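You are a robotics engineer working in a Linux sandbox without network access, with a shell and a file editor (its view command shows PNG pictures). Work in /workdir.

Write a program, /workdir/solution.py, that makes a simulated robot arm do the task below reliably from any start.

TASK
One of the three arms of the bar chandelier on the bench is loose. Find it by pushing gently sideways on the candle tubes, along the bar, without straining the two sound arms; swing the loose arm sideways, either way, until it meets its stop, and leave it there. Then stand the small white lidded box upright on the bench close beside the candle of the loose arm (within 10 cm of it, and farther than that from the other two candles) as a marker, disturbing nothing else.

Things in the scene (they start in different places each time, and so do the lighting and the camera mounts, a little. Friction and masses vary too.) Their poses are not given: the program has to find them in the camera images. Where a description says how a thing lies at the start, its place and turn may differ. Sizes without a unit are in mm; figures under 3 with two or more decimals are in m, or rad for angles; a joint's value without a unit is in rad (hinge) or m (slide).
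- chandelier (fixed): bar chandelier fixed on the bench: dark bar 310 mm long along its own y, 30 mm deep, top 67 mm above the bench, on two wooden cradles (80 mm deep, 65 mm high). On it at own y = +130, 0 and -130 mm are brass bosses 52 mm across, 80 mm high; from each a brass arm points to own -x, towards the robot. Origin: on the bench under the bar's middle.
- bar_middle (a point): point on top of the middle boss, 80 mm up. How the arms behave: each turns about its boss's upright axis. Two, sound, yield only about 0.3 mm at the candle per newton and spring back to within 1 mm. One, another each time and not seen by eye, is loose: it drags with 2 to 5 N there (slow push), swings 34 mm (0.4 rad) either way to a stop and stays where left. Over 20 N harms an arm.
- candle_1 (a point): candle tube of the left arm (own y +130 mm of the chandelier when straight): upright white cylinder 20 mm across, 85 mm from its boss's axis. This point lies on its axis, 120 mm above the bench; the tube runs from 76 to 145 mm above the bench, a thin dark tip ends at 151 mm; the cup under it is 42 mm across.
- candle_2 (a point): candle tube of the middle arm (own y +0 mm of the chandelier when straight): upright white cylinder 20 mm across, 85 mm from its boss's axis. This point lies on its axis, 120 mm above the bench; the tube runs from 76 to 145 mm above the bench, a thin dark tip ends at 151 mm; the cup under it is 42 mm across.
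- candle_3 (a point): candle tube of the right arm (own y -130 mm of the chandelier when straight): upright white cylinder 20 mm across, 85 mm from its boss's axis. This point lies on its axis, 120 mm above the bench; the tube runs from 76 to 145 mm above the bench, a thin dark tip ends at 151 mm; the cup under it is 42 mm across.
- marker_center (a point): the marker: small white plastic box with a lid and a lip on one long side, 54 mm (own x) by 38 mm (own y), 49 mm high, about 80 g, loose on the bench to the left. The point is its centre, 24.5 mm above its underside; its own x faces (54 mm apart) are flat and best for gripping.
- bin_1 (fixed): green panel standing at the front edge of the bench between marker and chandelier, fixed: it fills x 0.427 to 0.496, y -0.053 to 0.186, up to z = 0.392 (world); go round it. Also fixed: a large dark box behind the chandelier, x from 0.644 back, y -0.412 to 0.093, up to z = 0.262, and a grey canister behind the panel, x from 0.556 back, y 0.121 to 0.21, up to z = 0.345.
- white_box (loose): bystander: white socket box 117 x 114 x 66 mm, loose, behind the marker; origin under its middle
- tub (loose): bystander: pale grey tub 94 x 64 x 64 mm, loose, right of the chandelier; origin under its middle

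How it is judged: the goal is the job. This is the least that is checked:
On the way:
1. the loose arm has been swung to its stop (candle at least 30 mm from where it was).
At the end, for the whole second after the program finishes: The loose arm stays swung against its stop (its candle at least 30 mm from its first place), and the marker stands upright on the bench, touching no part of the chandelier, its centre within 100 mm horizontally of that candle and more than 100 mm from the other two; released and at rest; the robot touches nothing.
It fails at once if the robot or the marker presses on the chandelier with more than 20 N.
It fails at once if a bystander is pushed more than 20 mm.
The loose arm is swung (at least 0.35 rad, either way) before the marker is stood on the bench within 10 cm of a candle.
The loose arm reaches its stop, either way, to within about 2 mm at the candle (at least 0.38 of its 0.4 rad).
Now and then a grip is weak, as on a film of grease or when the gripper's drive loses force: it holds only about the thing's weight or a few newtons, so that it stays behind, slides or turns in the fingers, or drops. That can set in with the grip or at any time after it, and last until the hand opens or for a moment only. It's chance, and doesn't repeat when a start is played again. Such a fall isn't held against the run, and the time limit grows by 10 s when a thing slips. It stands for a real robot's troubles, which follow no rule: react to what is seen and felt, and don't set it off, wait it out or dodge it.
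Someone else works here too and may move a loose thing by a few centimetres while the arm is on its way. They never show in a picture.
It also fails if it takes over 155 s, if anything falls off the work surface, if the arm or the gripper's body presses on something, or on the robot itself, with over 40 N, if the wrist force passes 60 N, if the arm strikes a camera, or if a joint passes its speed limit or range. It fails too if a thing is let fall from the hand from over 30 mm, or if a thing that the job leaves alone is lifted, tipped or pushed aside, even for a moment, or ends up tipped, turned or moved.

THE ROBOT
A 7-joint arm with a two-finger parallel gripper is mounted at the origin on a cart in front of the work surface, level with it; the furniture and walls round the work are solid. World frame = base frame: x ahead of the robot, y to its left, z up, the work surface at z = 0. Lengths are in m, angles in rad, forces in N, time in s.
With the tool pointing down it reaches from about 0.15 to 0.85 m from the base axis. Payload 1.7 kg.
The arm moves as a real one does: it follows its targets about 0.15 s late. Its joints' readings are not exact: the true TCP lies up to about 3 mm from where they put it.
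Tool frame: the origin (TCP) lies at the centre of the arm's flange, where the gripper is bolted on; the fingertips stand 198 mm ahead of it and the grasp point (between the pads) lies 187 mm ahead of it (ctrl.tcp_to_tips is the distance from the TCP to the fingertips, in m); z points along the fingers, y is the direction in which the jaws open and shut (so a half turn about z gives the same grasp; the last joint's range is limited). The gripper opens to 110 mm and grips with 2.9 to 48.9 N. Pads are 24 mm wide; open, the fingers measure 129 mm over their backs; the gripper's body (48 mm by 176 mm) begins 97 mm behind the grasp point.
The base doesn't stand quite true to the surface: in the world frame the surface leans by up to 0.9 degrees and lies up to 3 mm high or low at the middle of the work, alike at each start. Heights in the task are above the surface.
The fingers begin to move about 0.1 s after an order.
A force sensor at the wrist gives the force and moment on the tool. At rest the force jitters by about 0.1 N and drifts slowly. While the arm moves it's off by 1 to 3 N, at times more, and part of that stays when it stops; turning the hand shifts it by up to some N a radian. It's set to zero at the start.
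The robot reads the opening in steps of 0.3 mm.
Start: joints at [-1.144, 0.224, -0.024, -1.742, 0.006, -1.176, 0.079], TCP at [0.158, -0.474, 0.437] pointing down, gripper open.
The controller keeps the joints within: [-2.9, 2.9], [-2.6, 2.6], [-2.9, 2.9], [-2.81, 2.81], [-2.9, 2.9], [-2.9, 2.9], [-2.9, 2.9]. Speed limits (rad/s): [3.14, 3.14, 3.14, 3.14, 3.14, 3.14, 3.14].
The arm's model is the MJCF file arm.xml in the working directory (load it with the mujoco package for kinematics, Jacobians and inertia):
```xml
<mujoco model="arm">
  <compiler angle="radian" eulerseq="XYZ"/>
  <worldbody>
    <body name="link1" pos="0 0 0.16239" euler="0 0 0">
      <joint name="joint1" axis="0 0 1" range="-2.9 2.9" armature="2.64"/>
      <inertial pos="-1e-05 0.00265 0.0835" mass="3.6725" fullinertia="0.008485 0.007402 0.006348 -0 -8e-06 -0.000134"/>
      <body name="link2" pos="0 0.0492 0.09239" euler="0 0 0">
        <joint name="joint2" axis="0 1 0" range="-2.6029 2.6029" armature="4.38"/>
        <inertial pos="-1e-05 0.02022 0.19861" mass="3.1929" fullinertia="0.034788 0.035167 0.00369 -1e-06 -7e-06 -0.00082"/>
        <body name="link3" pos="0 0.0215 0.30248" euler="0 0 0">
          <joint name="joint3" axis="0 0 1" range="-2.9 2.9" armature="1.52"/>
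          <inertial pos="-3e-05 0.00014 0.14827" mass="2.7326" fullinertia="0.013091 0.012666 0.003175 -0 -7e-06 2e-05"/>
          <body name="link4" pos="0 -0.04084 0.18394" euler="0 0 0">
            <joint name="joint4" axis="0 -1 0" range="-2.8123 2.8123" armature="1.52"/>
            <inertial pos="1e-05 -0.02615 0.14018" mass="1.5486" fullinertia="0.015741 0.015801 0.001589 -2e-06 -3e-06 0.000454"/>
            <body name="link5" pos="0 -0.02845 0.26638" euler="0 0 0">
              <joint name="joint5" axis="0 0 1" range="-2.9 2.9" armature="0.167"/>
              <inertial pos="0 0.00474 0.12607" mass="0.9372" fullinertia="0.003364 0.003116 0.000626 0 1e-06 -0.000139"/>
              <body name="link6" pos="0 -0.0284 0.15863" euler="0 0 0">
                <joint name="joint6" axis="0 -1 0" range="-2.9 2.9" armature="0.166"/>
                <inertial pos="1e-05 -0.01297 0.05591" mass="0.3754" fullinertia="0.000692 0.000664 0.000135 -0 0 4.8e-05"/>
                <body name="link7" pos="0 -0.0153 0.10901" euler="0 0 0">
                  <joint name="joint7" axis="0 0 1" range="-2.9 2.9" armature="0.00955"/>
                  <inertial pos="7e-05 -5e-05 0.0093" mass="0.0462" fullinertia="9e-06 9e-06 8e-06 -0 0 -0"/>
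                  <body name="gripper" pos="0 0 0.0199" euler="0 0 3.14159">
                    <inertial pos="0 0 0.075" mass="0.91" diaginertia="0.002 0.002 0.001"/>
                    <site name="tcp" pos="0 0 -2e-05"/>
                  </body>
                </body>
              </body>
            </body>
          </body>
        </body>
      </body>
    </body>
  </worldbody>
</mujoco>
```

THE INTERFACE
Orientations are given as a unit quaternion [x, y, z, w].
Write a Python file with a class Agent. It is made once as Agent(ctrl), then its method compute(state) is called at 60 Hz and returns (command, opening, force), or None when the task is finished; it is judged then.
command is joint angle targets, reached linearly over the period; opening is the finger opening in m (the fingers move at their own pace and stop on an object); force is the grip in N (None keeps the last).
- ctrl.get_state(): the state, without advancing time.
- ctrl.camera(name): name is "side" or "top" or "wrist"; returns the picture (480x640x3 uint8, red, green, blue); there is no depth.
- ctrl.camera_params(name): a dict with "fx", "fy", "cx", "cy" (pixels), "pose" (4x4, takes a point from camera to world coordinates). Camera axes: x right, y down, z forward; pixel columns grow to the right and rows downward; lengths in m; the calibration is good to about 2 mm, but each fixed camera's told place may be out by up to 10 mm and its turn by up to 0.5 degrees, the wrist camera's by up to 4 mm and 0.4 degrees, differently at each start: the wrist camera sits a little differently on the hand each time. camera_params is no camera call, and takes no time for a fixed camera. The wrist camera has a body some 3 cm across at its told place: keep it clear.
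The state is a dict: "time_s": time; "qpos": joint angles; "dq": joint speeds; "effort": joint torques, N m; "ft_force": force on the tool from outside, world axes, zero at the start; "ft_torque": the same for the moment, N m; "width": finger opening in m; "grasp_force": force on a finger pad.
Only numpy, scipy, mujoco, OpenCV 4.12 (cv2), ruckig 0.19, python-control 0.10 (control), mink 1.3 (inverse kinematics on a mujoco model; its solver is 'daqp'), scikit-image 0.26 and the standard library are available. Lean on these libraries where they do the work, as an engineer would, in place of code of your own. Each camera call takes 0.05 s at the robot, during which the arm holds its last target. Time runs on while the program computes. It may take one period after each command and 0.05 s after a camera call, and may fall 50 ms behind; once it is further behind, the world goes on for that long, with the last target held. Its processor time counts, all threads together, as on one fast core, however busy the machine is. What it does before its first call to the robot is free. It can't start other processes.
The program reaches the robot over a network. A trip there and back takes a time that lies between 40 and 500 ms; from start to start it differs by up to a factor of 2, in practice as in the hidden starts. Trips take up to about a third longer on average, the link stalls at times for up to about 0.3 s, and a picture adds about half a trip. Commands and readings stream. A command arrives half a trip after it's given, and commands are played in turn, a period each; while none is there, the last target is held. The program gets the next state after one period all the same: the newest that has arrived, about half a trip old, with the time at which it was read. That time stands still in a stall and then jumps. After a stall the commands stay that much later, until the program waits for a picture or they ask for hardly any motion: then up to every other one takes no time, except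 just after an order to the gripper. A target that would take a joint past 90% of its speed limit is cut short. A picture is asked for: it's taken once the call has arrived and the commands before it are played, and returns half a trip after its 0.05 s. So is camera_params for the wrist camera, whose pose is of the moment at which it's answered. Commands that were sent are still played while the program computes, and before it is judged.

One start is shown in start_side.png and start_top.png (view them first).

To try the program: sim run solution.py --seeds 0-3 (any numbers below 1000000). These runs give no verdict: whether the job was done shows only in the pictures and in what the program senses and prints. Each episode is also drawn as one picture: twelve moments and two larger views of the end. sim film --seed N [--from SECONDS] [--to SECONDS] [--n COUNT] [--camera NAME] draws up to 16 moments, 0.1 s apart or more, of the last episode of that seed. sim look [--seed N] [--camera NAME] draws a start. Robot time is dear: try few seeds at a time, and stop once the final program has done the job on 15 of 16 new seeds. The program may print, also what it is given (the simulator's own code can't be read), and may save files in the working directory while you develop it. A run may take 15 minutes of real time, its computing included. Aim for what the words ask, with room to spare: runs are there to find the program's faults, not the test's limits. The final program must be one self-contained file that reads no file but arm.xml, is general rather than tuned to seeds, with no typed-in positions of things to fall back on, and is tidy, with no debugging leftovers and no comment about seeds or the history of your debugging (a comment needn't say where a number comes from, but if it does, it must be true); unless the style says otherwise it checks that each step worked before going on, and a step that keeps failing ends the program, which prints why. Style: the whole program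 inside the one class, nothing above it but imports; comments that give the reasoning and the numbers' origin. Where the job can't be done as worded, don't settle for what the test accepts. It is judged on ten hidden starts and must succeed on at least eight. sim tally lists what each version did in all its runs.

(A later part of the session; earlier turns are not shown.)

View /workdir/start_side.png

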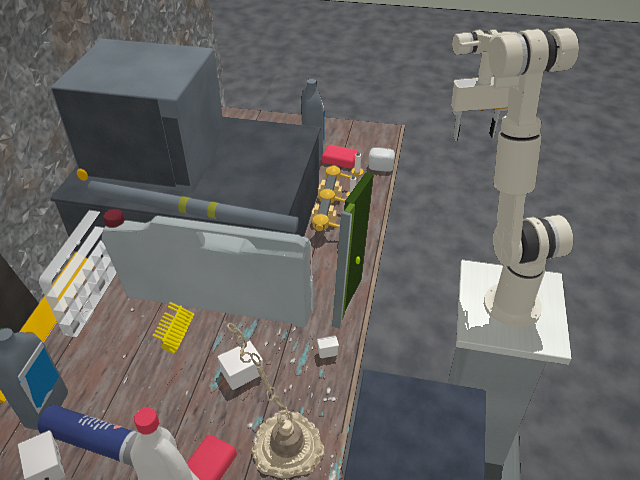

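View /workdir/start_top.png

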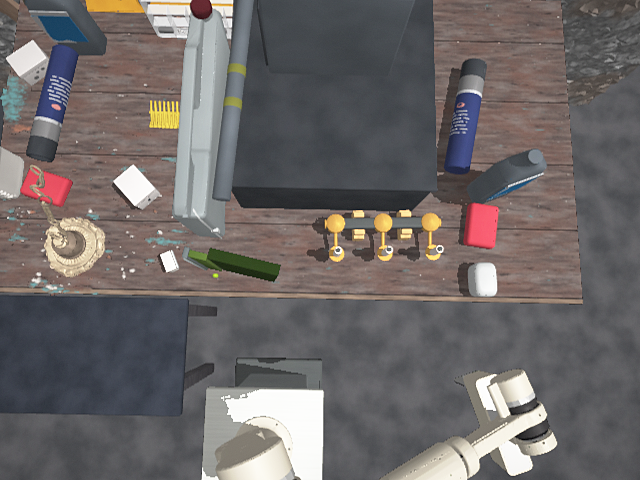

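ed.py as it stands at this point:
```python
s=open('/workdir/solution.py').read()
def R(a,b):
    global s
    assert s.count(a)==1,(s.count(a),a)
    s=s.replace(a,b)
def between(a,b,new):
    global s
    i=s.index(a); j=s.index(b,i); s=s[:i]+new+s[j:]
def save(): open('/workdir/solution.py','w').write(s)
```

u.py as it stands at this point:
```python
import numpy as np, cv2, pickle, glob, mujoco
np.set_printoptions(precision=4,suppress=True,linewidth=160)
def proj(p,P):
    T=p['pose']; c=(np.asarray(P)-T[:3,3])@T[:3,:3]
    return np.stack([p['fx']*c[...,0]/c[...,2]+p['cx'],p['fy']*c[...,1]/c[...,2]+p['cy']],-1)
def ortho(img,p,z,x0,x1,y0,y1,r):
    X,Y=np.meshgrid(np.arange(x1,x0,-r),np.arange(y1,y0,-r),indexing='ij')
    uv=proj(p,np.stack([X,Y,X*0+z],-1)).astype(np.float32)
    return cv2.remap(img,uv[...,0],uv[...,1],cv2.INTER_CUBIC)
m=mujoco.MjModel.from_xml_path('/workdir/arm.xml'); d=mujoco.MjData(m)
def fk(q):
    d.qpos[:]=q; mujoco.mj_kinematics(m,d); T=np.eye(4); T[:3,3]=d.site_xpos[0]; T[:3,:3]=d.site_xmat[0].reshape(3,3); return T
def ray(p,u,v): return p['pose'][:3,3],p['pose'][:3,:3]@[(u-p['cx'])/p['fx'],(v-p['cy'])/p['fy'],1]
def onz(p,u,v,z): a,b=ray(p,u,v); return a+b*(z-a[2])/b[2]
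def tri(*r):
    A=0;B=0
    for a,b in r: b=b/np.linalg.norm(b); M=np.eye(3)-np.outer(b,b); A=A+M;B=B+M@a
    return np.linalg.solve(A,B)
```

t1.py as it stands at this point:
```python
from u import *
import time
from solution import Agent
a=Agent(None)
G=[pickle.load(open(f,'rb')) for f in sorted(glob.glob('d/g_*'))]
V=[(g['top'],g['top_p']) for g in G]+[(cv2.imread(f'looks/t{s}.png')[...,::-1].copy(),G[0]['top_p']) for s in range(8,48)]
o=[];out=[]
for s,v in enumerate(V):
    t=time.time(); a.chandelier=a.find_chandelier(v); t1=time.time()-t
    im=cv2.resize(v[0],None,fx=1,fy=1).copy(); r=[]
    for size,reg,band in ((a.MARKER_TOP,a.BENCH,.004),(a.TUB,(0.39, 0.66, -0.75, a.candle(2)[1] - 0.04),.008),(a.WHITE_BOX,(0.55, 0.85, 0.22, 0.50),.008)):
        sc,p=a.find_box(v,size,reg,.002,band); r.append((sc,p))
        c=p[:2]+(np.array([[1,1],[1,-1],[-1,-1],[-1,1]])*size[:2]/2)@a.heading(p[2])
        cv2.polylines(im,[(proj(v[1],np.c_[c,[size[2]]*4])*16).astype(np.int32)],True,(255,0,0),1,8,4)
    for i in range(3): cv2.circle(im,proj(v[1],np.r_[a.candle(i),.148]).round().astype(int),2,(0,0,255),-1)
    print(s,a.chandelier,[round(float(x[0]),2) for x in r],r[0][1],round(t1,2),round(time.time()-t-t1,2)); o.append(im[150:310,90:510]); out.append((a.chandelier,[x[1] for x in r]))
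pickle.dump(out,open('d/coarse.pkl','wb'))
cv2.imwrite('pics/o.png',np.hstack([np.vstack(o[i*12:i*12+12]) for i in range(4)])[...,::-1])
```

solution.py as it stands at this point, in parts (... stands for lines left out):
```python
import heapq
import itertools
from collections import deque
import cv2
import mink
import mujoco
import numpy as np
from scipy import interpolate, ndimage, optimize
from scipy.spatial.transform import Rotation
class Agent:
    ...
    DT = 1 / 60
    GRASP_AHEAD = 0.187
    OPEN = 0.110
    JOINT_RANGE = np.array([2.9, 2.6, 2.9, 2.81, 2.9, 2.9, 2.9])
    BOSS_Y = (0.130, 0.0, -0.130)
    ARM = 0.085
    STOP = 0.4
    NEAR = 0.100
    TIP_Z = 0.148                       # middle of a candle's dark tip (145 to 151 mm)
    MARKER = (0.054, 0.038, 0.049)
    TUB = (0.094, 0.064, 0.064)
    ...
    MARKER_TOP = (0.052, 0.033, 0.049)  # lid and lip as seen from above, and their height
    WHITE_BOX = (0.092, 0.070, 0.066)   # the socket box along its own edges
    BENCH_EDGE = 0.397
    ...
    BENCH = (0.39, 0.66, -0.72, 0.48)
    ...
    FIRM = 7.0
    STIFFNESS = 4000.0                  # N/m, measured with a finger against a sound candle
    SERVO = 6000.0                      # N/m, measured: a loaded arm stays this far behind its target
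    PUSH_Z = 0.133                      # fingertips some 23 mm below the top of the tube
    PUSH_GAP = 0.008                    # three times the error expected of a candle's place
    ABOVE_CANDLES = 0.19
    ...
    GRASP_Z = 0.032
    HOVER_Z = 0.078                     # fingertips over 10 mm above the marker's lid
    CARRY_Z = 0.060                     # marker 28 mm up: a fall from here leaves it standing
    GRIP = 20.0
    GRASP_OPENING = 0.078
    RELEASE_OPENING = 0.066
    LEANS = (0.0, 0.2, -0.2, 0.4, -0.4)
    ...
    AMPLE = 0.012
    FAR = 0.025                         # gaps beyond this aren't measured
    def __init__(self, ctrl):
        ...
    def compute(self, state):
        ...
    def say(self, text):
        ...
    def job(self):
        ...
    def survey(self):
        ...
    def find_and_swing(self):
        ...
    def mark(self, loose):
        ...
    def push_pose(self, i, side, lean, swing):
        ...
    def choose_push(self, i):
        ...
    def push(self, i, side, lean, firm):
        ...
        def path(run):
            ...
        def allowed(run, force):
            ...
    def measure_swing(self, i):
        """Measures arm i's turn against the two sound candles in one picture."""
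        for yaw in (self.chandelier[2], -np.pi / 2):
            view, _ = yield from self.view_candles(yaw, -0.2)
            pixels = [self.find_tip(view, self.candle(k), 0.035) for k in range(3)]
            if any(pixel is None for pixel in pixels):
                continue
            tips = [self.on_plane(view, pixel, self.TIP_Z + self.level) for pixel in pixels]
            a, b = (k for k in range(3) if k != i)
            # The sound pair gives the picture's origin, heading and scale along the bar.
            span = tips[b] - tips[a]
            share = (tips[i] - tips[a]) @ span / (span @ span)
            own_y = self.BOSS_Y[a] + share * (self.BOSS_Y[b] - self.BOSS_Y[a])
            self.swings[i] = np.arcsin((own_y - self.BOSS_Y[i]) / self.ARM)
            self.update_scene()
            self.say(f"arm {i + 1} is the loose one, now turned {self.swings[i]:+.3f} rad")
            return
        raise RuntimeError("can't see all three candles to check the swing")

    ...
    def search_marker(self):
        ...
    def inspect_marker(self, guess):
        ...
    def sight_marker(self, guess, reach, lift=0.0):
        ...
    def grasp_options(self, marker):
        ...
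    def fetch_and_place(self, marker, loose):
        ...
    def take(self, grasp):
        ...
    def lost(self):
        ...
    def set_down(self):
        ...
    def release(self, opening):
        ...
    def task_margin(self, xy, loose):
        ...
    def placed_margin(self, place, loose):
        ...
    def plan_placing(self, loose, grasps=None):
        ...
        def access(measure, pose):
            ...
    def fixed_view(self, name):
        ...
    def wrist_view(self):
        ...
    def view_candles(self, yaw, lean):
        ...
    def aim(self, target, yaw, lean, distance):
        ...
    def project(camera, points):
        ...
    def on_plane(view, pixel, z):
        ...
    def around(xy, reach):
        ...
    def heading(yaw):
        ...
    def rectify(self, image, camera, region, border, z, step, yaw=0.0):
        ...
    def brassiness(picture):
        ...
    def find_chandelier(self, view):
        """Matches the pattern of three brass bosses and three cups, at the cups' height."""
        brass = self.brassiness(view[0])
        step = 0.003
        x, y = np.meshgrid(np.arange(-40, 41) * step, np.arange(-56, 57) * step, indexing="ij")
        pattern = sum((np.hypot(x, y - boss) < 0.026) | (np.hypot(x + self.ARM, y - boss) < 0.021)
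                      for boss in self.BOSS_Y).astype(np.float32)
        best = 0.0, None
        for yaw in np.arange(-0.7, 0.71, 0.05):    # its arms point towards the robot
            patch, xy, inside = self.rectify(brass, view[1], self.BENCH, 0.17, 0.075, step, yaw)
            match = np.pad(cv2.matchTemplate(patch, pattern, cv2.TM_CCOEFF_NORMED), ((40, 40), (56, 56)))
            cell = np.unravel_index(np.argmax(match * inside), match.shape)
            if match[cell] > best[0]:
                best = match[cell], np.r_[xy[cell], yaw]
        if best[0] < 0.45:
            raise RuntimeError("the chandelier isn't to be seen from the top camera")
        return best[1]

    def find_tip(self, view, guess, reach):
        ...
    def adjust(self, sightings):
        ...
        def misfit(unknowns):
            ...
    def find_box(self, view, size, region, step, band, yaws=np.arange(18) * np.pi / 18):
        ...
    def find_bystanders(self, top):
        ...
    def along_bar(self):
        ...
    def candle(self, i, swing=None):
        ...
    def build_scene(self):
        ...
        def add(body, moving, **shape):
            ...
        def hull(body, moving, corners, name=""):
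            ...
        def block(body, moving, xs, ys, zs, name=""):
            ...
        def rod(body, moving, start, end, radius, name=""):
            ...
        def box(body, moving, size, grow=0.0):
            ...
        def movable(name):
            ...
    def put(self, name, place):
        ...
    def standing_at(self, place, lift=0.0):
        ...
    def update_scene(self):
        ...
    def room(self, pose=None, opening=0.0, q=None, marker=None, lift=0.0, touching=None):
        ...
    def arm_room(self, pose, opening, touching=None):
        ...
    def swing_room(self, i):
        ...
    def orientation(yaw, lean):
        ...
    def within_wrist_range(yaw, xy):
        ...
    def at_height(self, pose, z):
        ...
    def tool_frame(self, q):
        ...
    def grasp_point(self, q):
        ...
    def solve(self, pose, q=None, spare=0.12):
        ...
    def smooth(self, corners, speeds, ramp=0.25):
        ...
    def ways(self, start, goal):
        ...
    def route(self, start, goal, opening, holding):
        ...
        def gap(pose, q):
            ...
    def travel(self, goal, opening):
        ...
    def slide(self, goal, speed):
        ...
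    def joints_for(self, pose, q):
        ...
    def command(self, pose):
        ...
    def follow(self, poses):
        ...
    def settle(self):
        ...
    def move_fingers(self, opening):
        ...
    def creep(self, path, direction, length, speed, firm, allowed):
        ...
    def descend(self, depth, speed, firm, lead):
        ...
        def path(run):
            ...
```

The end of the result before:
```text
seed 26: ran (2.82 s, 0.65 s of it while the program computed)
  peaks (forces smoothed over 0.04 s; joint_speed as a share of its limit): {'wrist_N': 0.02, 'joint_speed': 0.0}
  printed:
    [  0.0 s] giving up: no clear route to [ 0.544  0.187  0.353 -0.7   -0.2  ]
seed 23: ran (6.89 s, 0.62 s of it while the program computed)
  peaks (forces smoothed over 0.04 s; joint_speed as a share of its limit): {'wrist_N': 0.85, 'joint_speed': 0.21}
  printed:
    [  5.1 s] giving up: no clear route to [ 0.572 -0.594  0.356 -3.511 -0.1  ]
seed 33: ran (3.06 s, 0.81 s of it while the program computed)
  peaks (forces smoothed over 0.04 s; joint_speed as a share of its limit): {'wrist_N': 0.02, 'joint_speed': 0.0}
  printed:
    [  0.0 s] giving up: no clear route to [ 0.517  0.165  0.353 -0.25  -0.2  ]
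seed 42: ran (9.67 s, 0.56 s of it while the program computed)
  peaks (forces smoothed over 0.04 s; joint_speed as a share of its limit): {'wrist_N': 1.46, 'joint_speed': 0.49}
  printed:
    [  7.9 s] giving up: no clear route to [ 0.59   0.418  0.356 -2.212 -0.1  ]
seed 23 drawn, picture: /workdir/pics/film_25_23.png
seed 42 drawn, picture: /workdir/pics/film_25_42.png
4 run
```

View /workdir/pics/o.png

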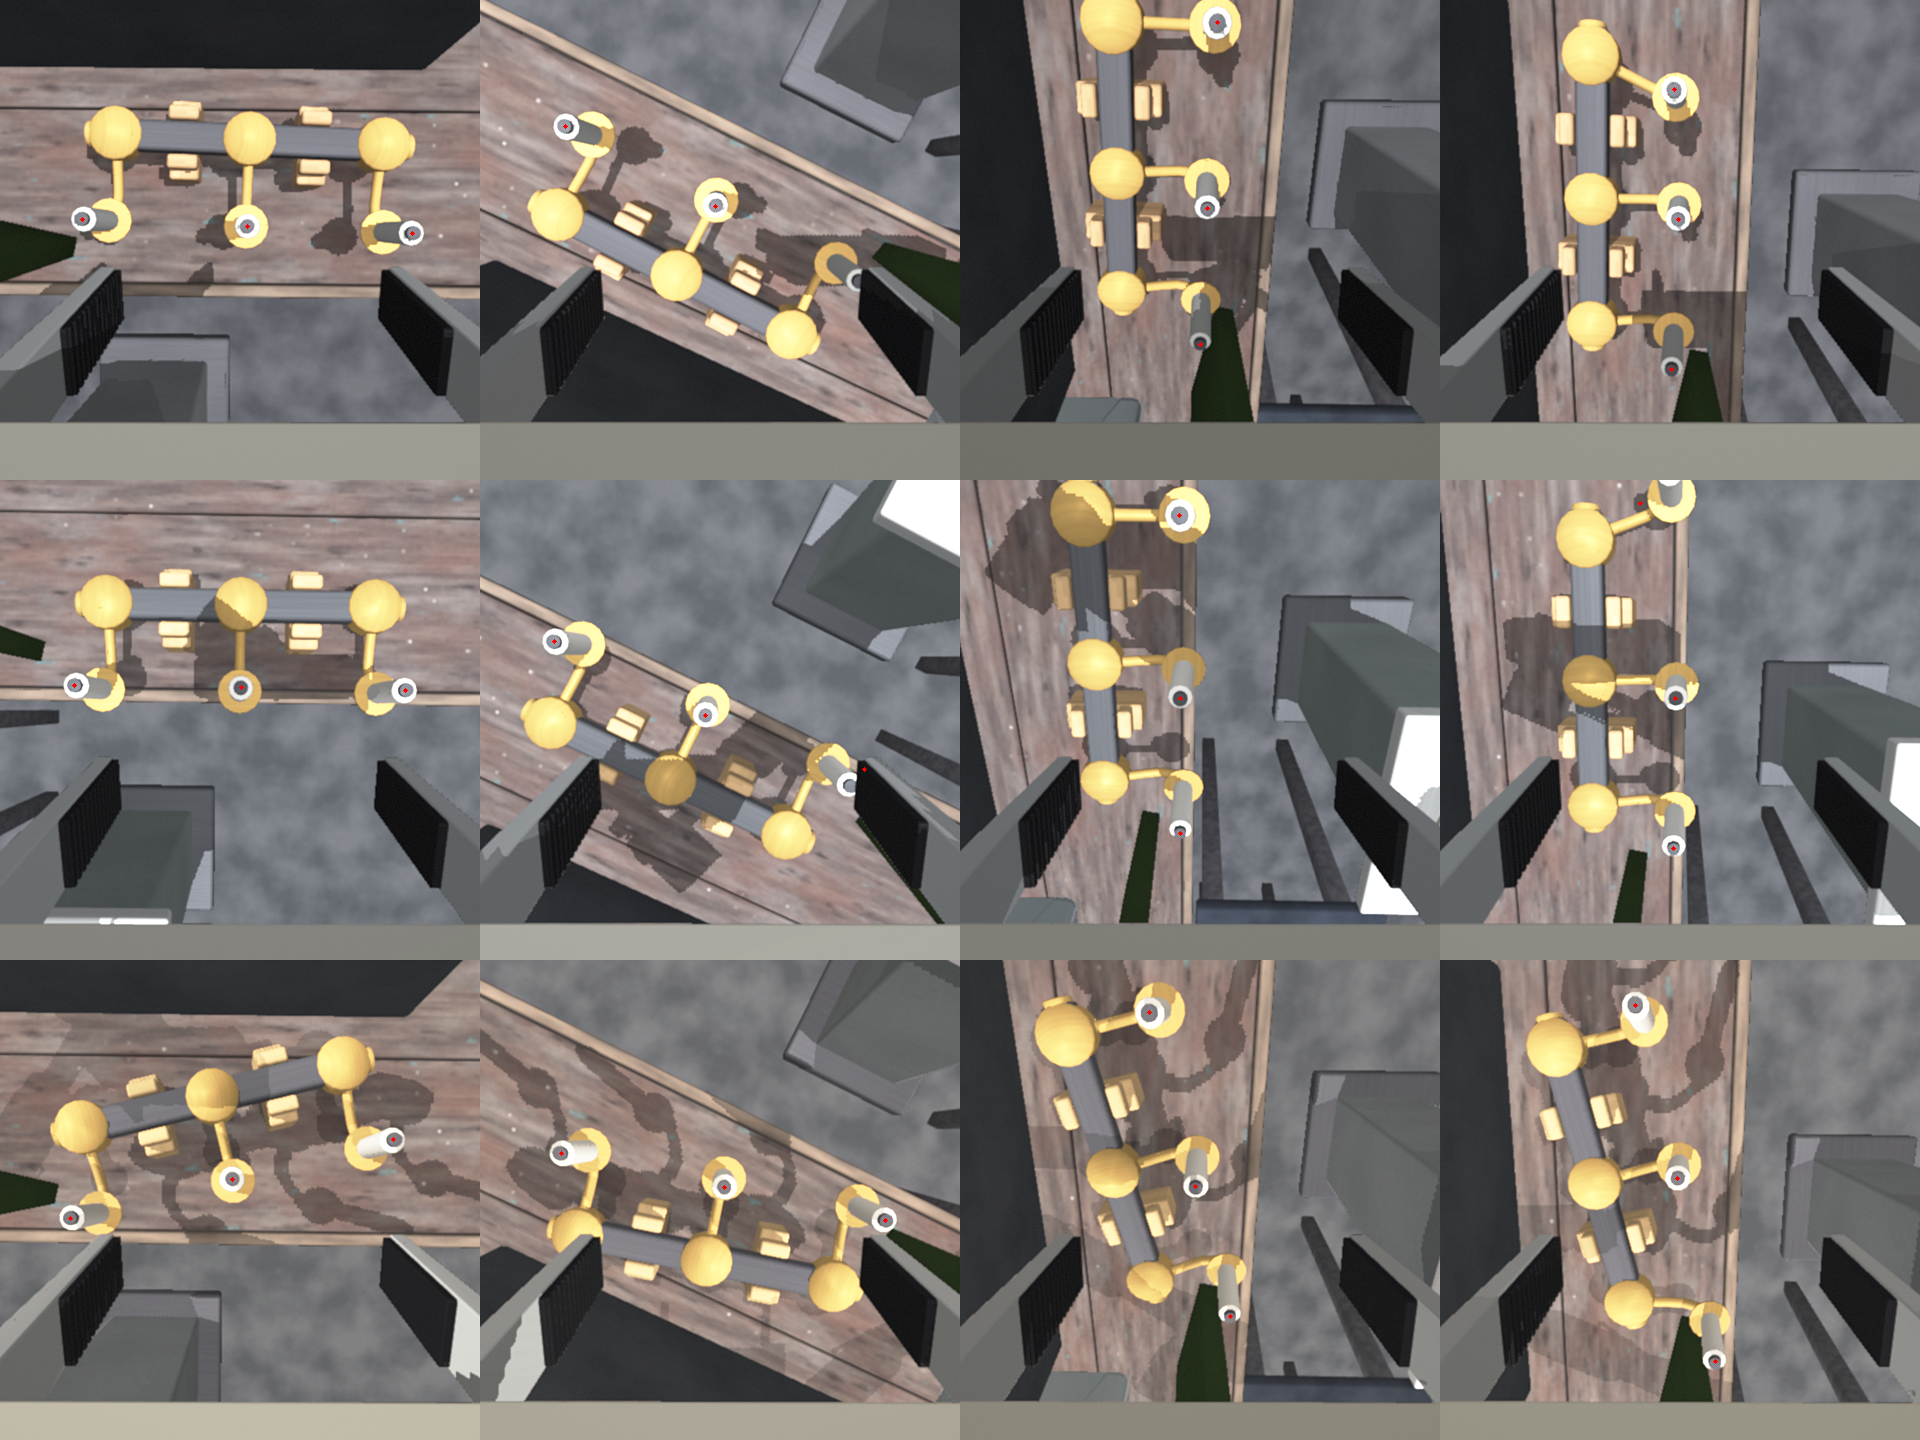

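```bash
cd /workdir; cp d/coarse.pkl d/coarse0.pkl; python - <<'E'
from ed import *
R("match = np.pad(cv2.matchTemplate(patch, pattern, cv2.TM_CCOEFF_NORMED), ((40, 40), (56, 56)))",
"""match = cv2.matchTemplate(patch, pattern, cv2.TM_CCOEFF) / (pattern.var() * pattern.size)
            match = np.pad(match, ((40, 40), (56, 56)))""")
R("if best[0] < 0.45:","if best[0] < 0.35:")
R("pixels = [self.find_tip(view, self.candle(k), 0.035) for k in range(3)]","pixels = [self.find_tip(view, self.candle(k), 0.03 if k == i else 0.008) for k in range(3)]")
R('''            self.swings[i] = np.arcsin((own_y - self.BOSS_Y[i]) / self.ARM)
''','''            swing = np.arcsin((own_y - self.BOSS_Y[i]) / self.ARM)
            if np.linalg.norm(tips[i] - self.candle(i, swing)) > 0.005:
                continue                # off the candle's arc, so something else was seen
            self.swings[i] = swing
''')
save()
import pickle,numpy as np
t=s=open('solution.py').read().replace("        if best[0] < 0.35:","        self.sc=best[0]\n        if best[0] < 0.35:"); ns={}; exec(t,ns)
from u import *
a=ns['Agent'](None)
G=[pickle.load(open(f,'rb')) for f in sorted(glob.glob('d/g_*'))]
V=[(g['top'],g['top_p']) for g in G]+[(cv2.imread(f'looks/t{s}.png')[...,::-1].copy(),G[0]['top_p']) for s in range(8,48)]
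C=pickle.load(open('d/coarse0.pkl','rb'))
r=np.array([np.r_[a.find_chandelier(v)-c[0],a.sc] for v,c in zip(V,C)]); print(np.abs(r).max(0),r[:,3].min())
E
```

```text
[0.     0.     0.     0.7522] 0.6017685532569885
```

```bash
cd /workdir; sim run dev.py --seeds 26,23,33,42 | grep -v '0.06[46]\]'
```

```text
seed 26: ran (68.68 s, 6.03 s of it while the program computed)
  peaks (forces smoothed over 0.04 s; joint_speed as a share of its limit): {'wrist_N': 8.64, 'joint_speed': 0.59}
  printed:
    [ 10.9 s]    n 9 res 0.79 level -0.0012 mount [ 0.9 -1.6 -1.6] top err [ 0.012 -0.005 -0.015]
    [ 10.9 s] chandelier at [ 0.492 -0.236 -0.015]
    [ 25.4 s] candle 3: moved about 35 mm, then 7.0 N
    [ 28.2 s] arm 3 is the loose one, now turned -0.389 rad
    [ 29.5 s]    box [0.052 0.033 0.049] 1.12 [0.4513 0.2752 0.1745] w 0.1100 g 0.0
    [ 36.9 s]    box [0.052 0.033 0.048] 1.19 [0.4581 0.274  0.1145] w 0.1100 g 0.0
    [ 36.9 s]    plan 0.0132 [ 0.44  -0.462  0.031  1.555  0.   ] grasp [0.458 0.274 0.031 1.685 0.   ]
    [ 40.0 s]    box [0.052 0.033 0.048] 1.30 [0.4577 0.2744 0.1145] w 0.0779 g 0.0
    [ 46.4 s]    box [0.052 0.033 0.048] 1.43 [0.4586 0.2751 0.1145] w 0.0525 g 20.0
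    [ 48.6 s]    box [0.052 0.033 0.076] 1.37 [0.4584 0.275  0.1145] w 0.0525 g 20.0
    [ 59.5 s] set down +3 mm from the expected height, 2.6 N
    [ 66.7 s]    box [0.052 0.033 0.048] 1.29 [ 0.4397 -0.462  -0.02  ] w 0.1100 g 0.0
    [ 66.7 s] the marker stands by candle 3 with 25 mm to spare
    [ 66.7 s] done
seed 23: ran (115.97 s, 7.65 s of it while the program computed)
  peaks (forces smoothed over 0.04 s; joint_speed as a share of its limit): {'wrist_N': 11.56, 'joint_speed': 0.69}; upsets: ['marker was moved 27 mm at 60.3 s']
  printed:
    [ 12.8 s]    n 9 res 0.91 level -0.0015 mount [-0.8 -0.7  0. ] top err [ 0.003  0.005 -0.013]
    [ 12.8 s] chandelier at [ 0.551 -0.193  0.237]
    [ 23.9 s] candle 3: moved about 3 mm, then 7.0 N
    [ 32.9 s] candle 2: moved about 3 mm, then 7.0 N
    [ 48.6 s] candle 1: moved about 35 mm, then 7.1 N
    [ 52.5 s] arm 1 is the loose one, now turned +0.421 rad
    [ 53.9 s]    box [0.052 0.033 0.049] 1.02 [0.5017 0.3003 0.1745] w 0.1100 g 0.0
    [ 62.5 s]    box [0.052 0.033 0.048] 1.18 [0.5177 0.3273 0.08  ] w 0.1100 g 0.0
    [ 62.5 s]    plan 0.0104 [ 0.429 -0.104  0.031  1.415 -0.4  ] grasp [ 0.518  0.327  0.031 -1.491 -0.4  ]
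    [ 69.3 s]    box [0.052 0.033 0.048] 1.31 [0.518  0.3278 0.08  ] w 0.0779 g 0.0
    [ 77.3 s]    box [0.052 0.033 0.048] 1.55 [0.5181 0.3274 0.06  ] w 0.0525 g 20.0
    [ 80.0 s]    box [0.052 0.033 0.076] 1.49 [0.5181 0.3274 0.06  ] w 0.0525 g 20.0
    [112.1 s] set down +5 mm from the expected height, 2.5 N
    [114.2 s] giving up: [ 0.35  -0.121  0.109  0.301 -0.195] is out of reach
seed 33: ran (78.03 s, 6.18 s of it while the program computed)
  peaks (forces smoothed over 0.04 s; joint_speed as a share of its limit): {'wrist_N': 10.94, 'joint_speed': 0.58}; upsets: ['marker was moved 18 mm at 43.7 s']
  printed:
    [ 11.3 s]    n 9 res 0.68 level -0.0018 mount [ 0.1  4.2 -1.2] top err [0.004 0.002 0.012]
    [ 11.3 s] chandelier at [ 0.508 -0.225 -0.038]
    [ 20.7 s] candle 3: moved about 2 mm, then 7.0 N
    [ 34.7 s] candle 2: moved about 35 mm, then 7.1 N
    [ 37.6 s] arm 2 is the loose one, now turned -0.402 rad
    [ 38.9 s]    box [0.052 0.033 0.049] 0.89 [0.457  0.4007 2.7925] w 0.1100 g 0.0
    [ 47.1 s]    box [0.052 0.033 0.047] 1.02 [0.4719 0.4045 2.9271] w 0.1100 g 0.0
    [ 47.1 s]    plan 0.0104 [ 0.426 -0.205  0.03  -1.609  0.   ] grasp [ 0.472  0.405  0.03  -1.785  0.   ]
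    [ 51.8 s]    box [0.052 0.033 0.047] 1.31 [0.4711 0.4034 2.9471] w 0.0779 g 0.0
    [ 58.5 s]    box [0.052 0.033 0.047] 1.45 [0.471  0.403  2.9271] w 0.0525 g 20.0
    [ 60.9 s]    box [0.052 0.033 0.075] 1.45 [0.471  0.403  2.9271] w 0.0525 g 20.0
    [ 71.0 s] set down +4 mm from the expected height, 2.8 N
    [ 76.2 s]    box [0.052 0.033 0.047] 1.25 [ 0.4262 -0.2054 -0.04  ] w 0.1100 g 0.0
    [ 76.2 s] the marker stands by candle 2 with 10 mm to spare
    [ 76.2 s] done
seed 42: ran (77.51 s, 6.2 s of it while the program computed)
  peaks (forces smoothed over 0.04 s; joint_speed as a share of its limit): {'wrist_N': 8.2, 'joint_speed': 0.56}
  printed:
    [ 12.1 s]    n 9 res 0.65 level -0.0017 mount [ 1.2  1.3 -1.6] top err [-0.     0.006 -0.005]
    [ 12.1 s] chandelier at [ 0.587 -0.364 -0.105]
    [ 27.7 s] candle 3: moved about 34 mm, then 7.0 N
    [ 30.7 s] arm 3 is the loose one, now turned +0.411 rad
    [ 32.5 s]    box [0.052 0.033 0.049] 1.07 [0.5551 0.4011 2.7925] w 0.1100 g 0.0
    [ 41.2 s]    box [0.052 0.033 0.047] 1.20 [0.5476 0.4081 2.7525] w 0.1100 g 0.0
    [ 41.2 s]    plan 0.0125 [ 0.435 -0.49   0.03  -1.676  0.2  ] grasp [ 0.548  0.408  0.03  -1.96   0.2  ]
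    [ 49.1 s]    box [0.052 0.033 0.047] 0.99 [0.5471 0.4066 2.7725] w 0.0779 g 0.0
    [ 56.4 s]    box [0.052 0.033 0.047] 1.08 [0.5467 0.4057 2.7525] w 0.0525 g 20.0
    [ 58.9 s]    box [0.052 0.033 0.075] 1.06 [0.5469 0.4052 2.7525] w 0.0525 g 20.0
    [ 69.9 s] set down +5 mm from the expected height, 2.6 N
    [ 75.5 s]    box [0.052 0.033 0.047] 1.06 [ 0.4358 -0.4909  3.0471] w 0.1100 g 0.0
    [ 75.5 s] the marker stands by candle 3 with 21 mm to spare
    [ 75.5 s] done
seed 23 drawn, picture: /workdir/pics/film_29_23.png
seed 26 drawn, picture: /workdir/pics/film_29_26.png
seed 33 drawn, picture: /workdir/pics/film_29_33.png
seed 42 drawn, picture: /workdir/pics/film_29_42.png
4 run
```

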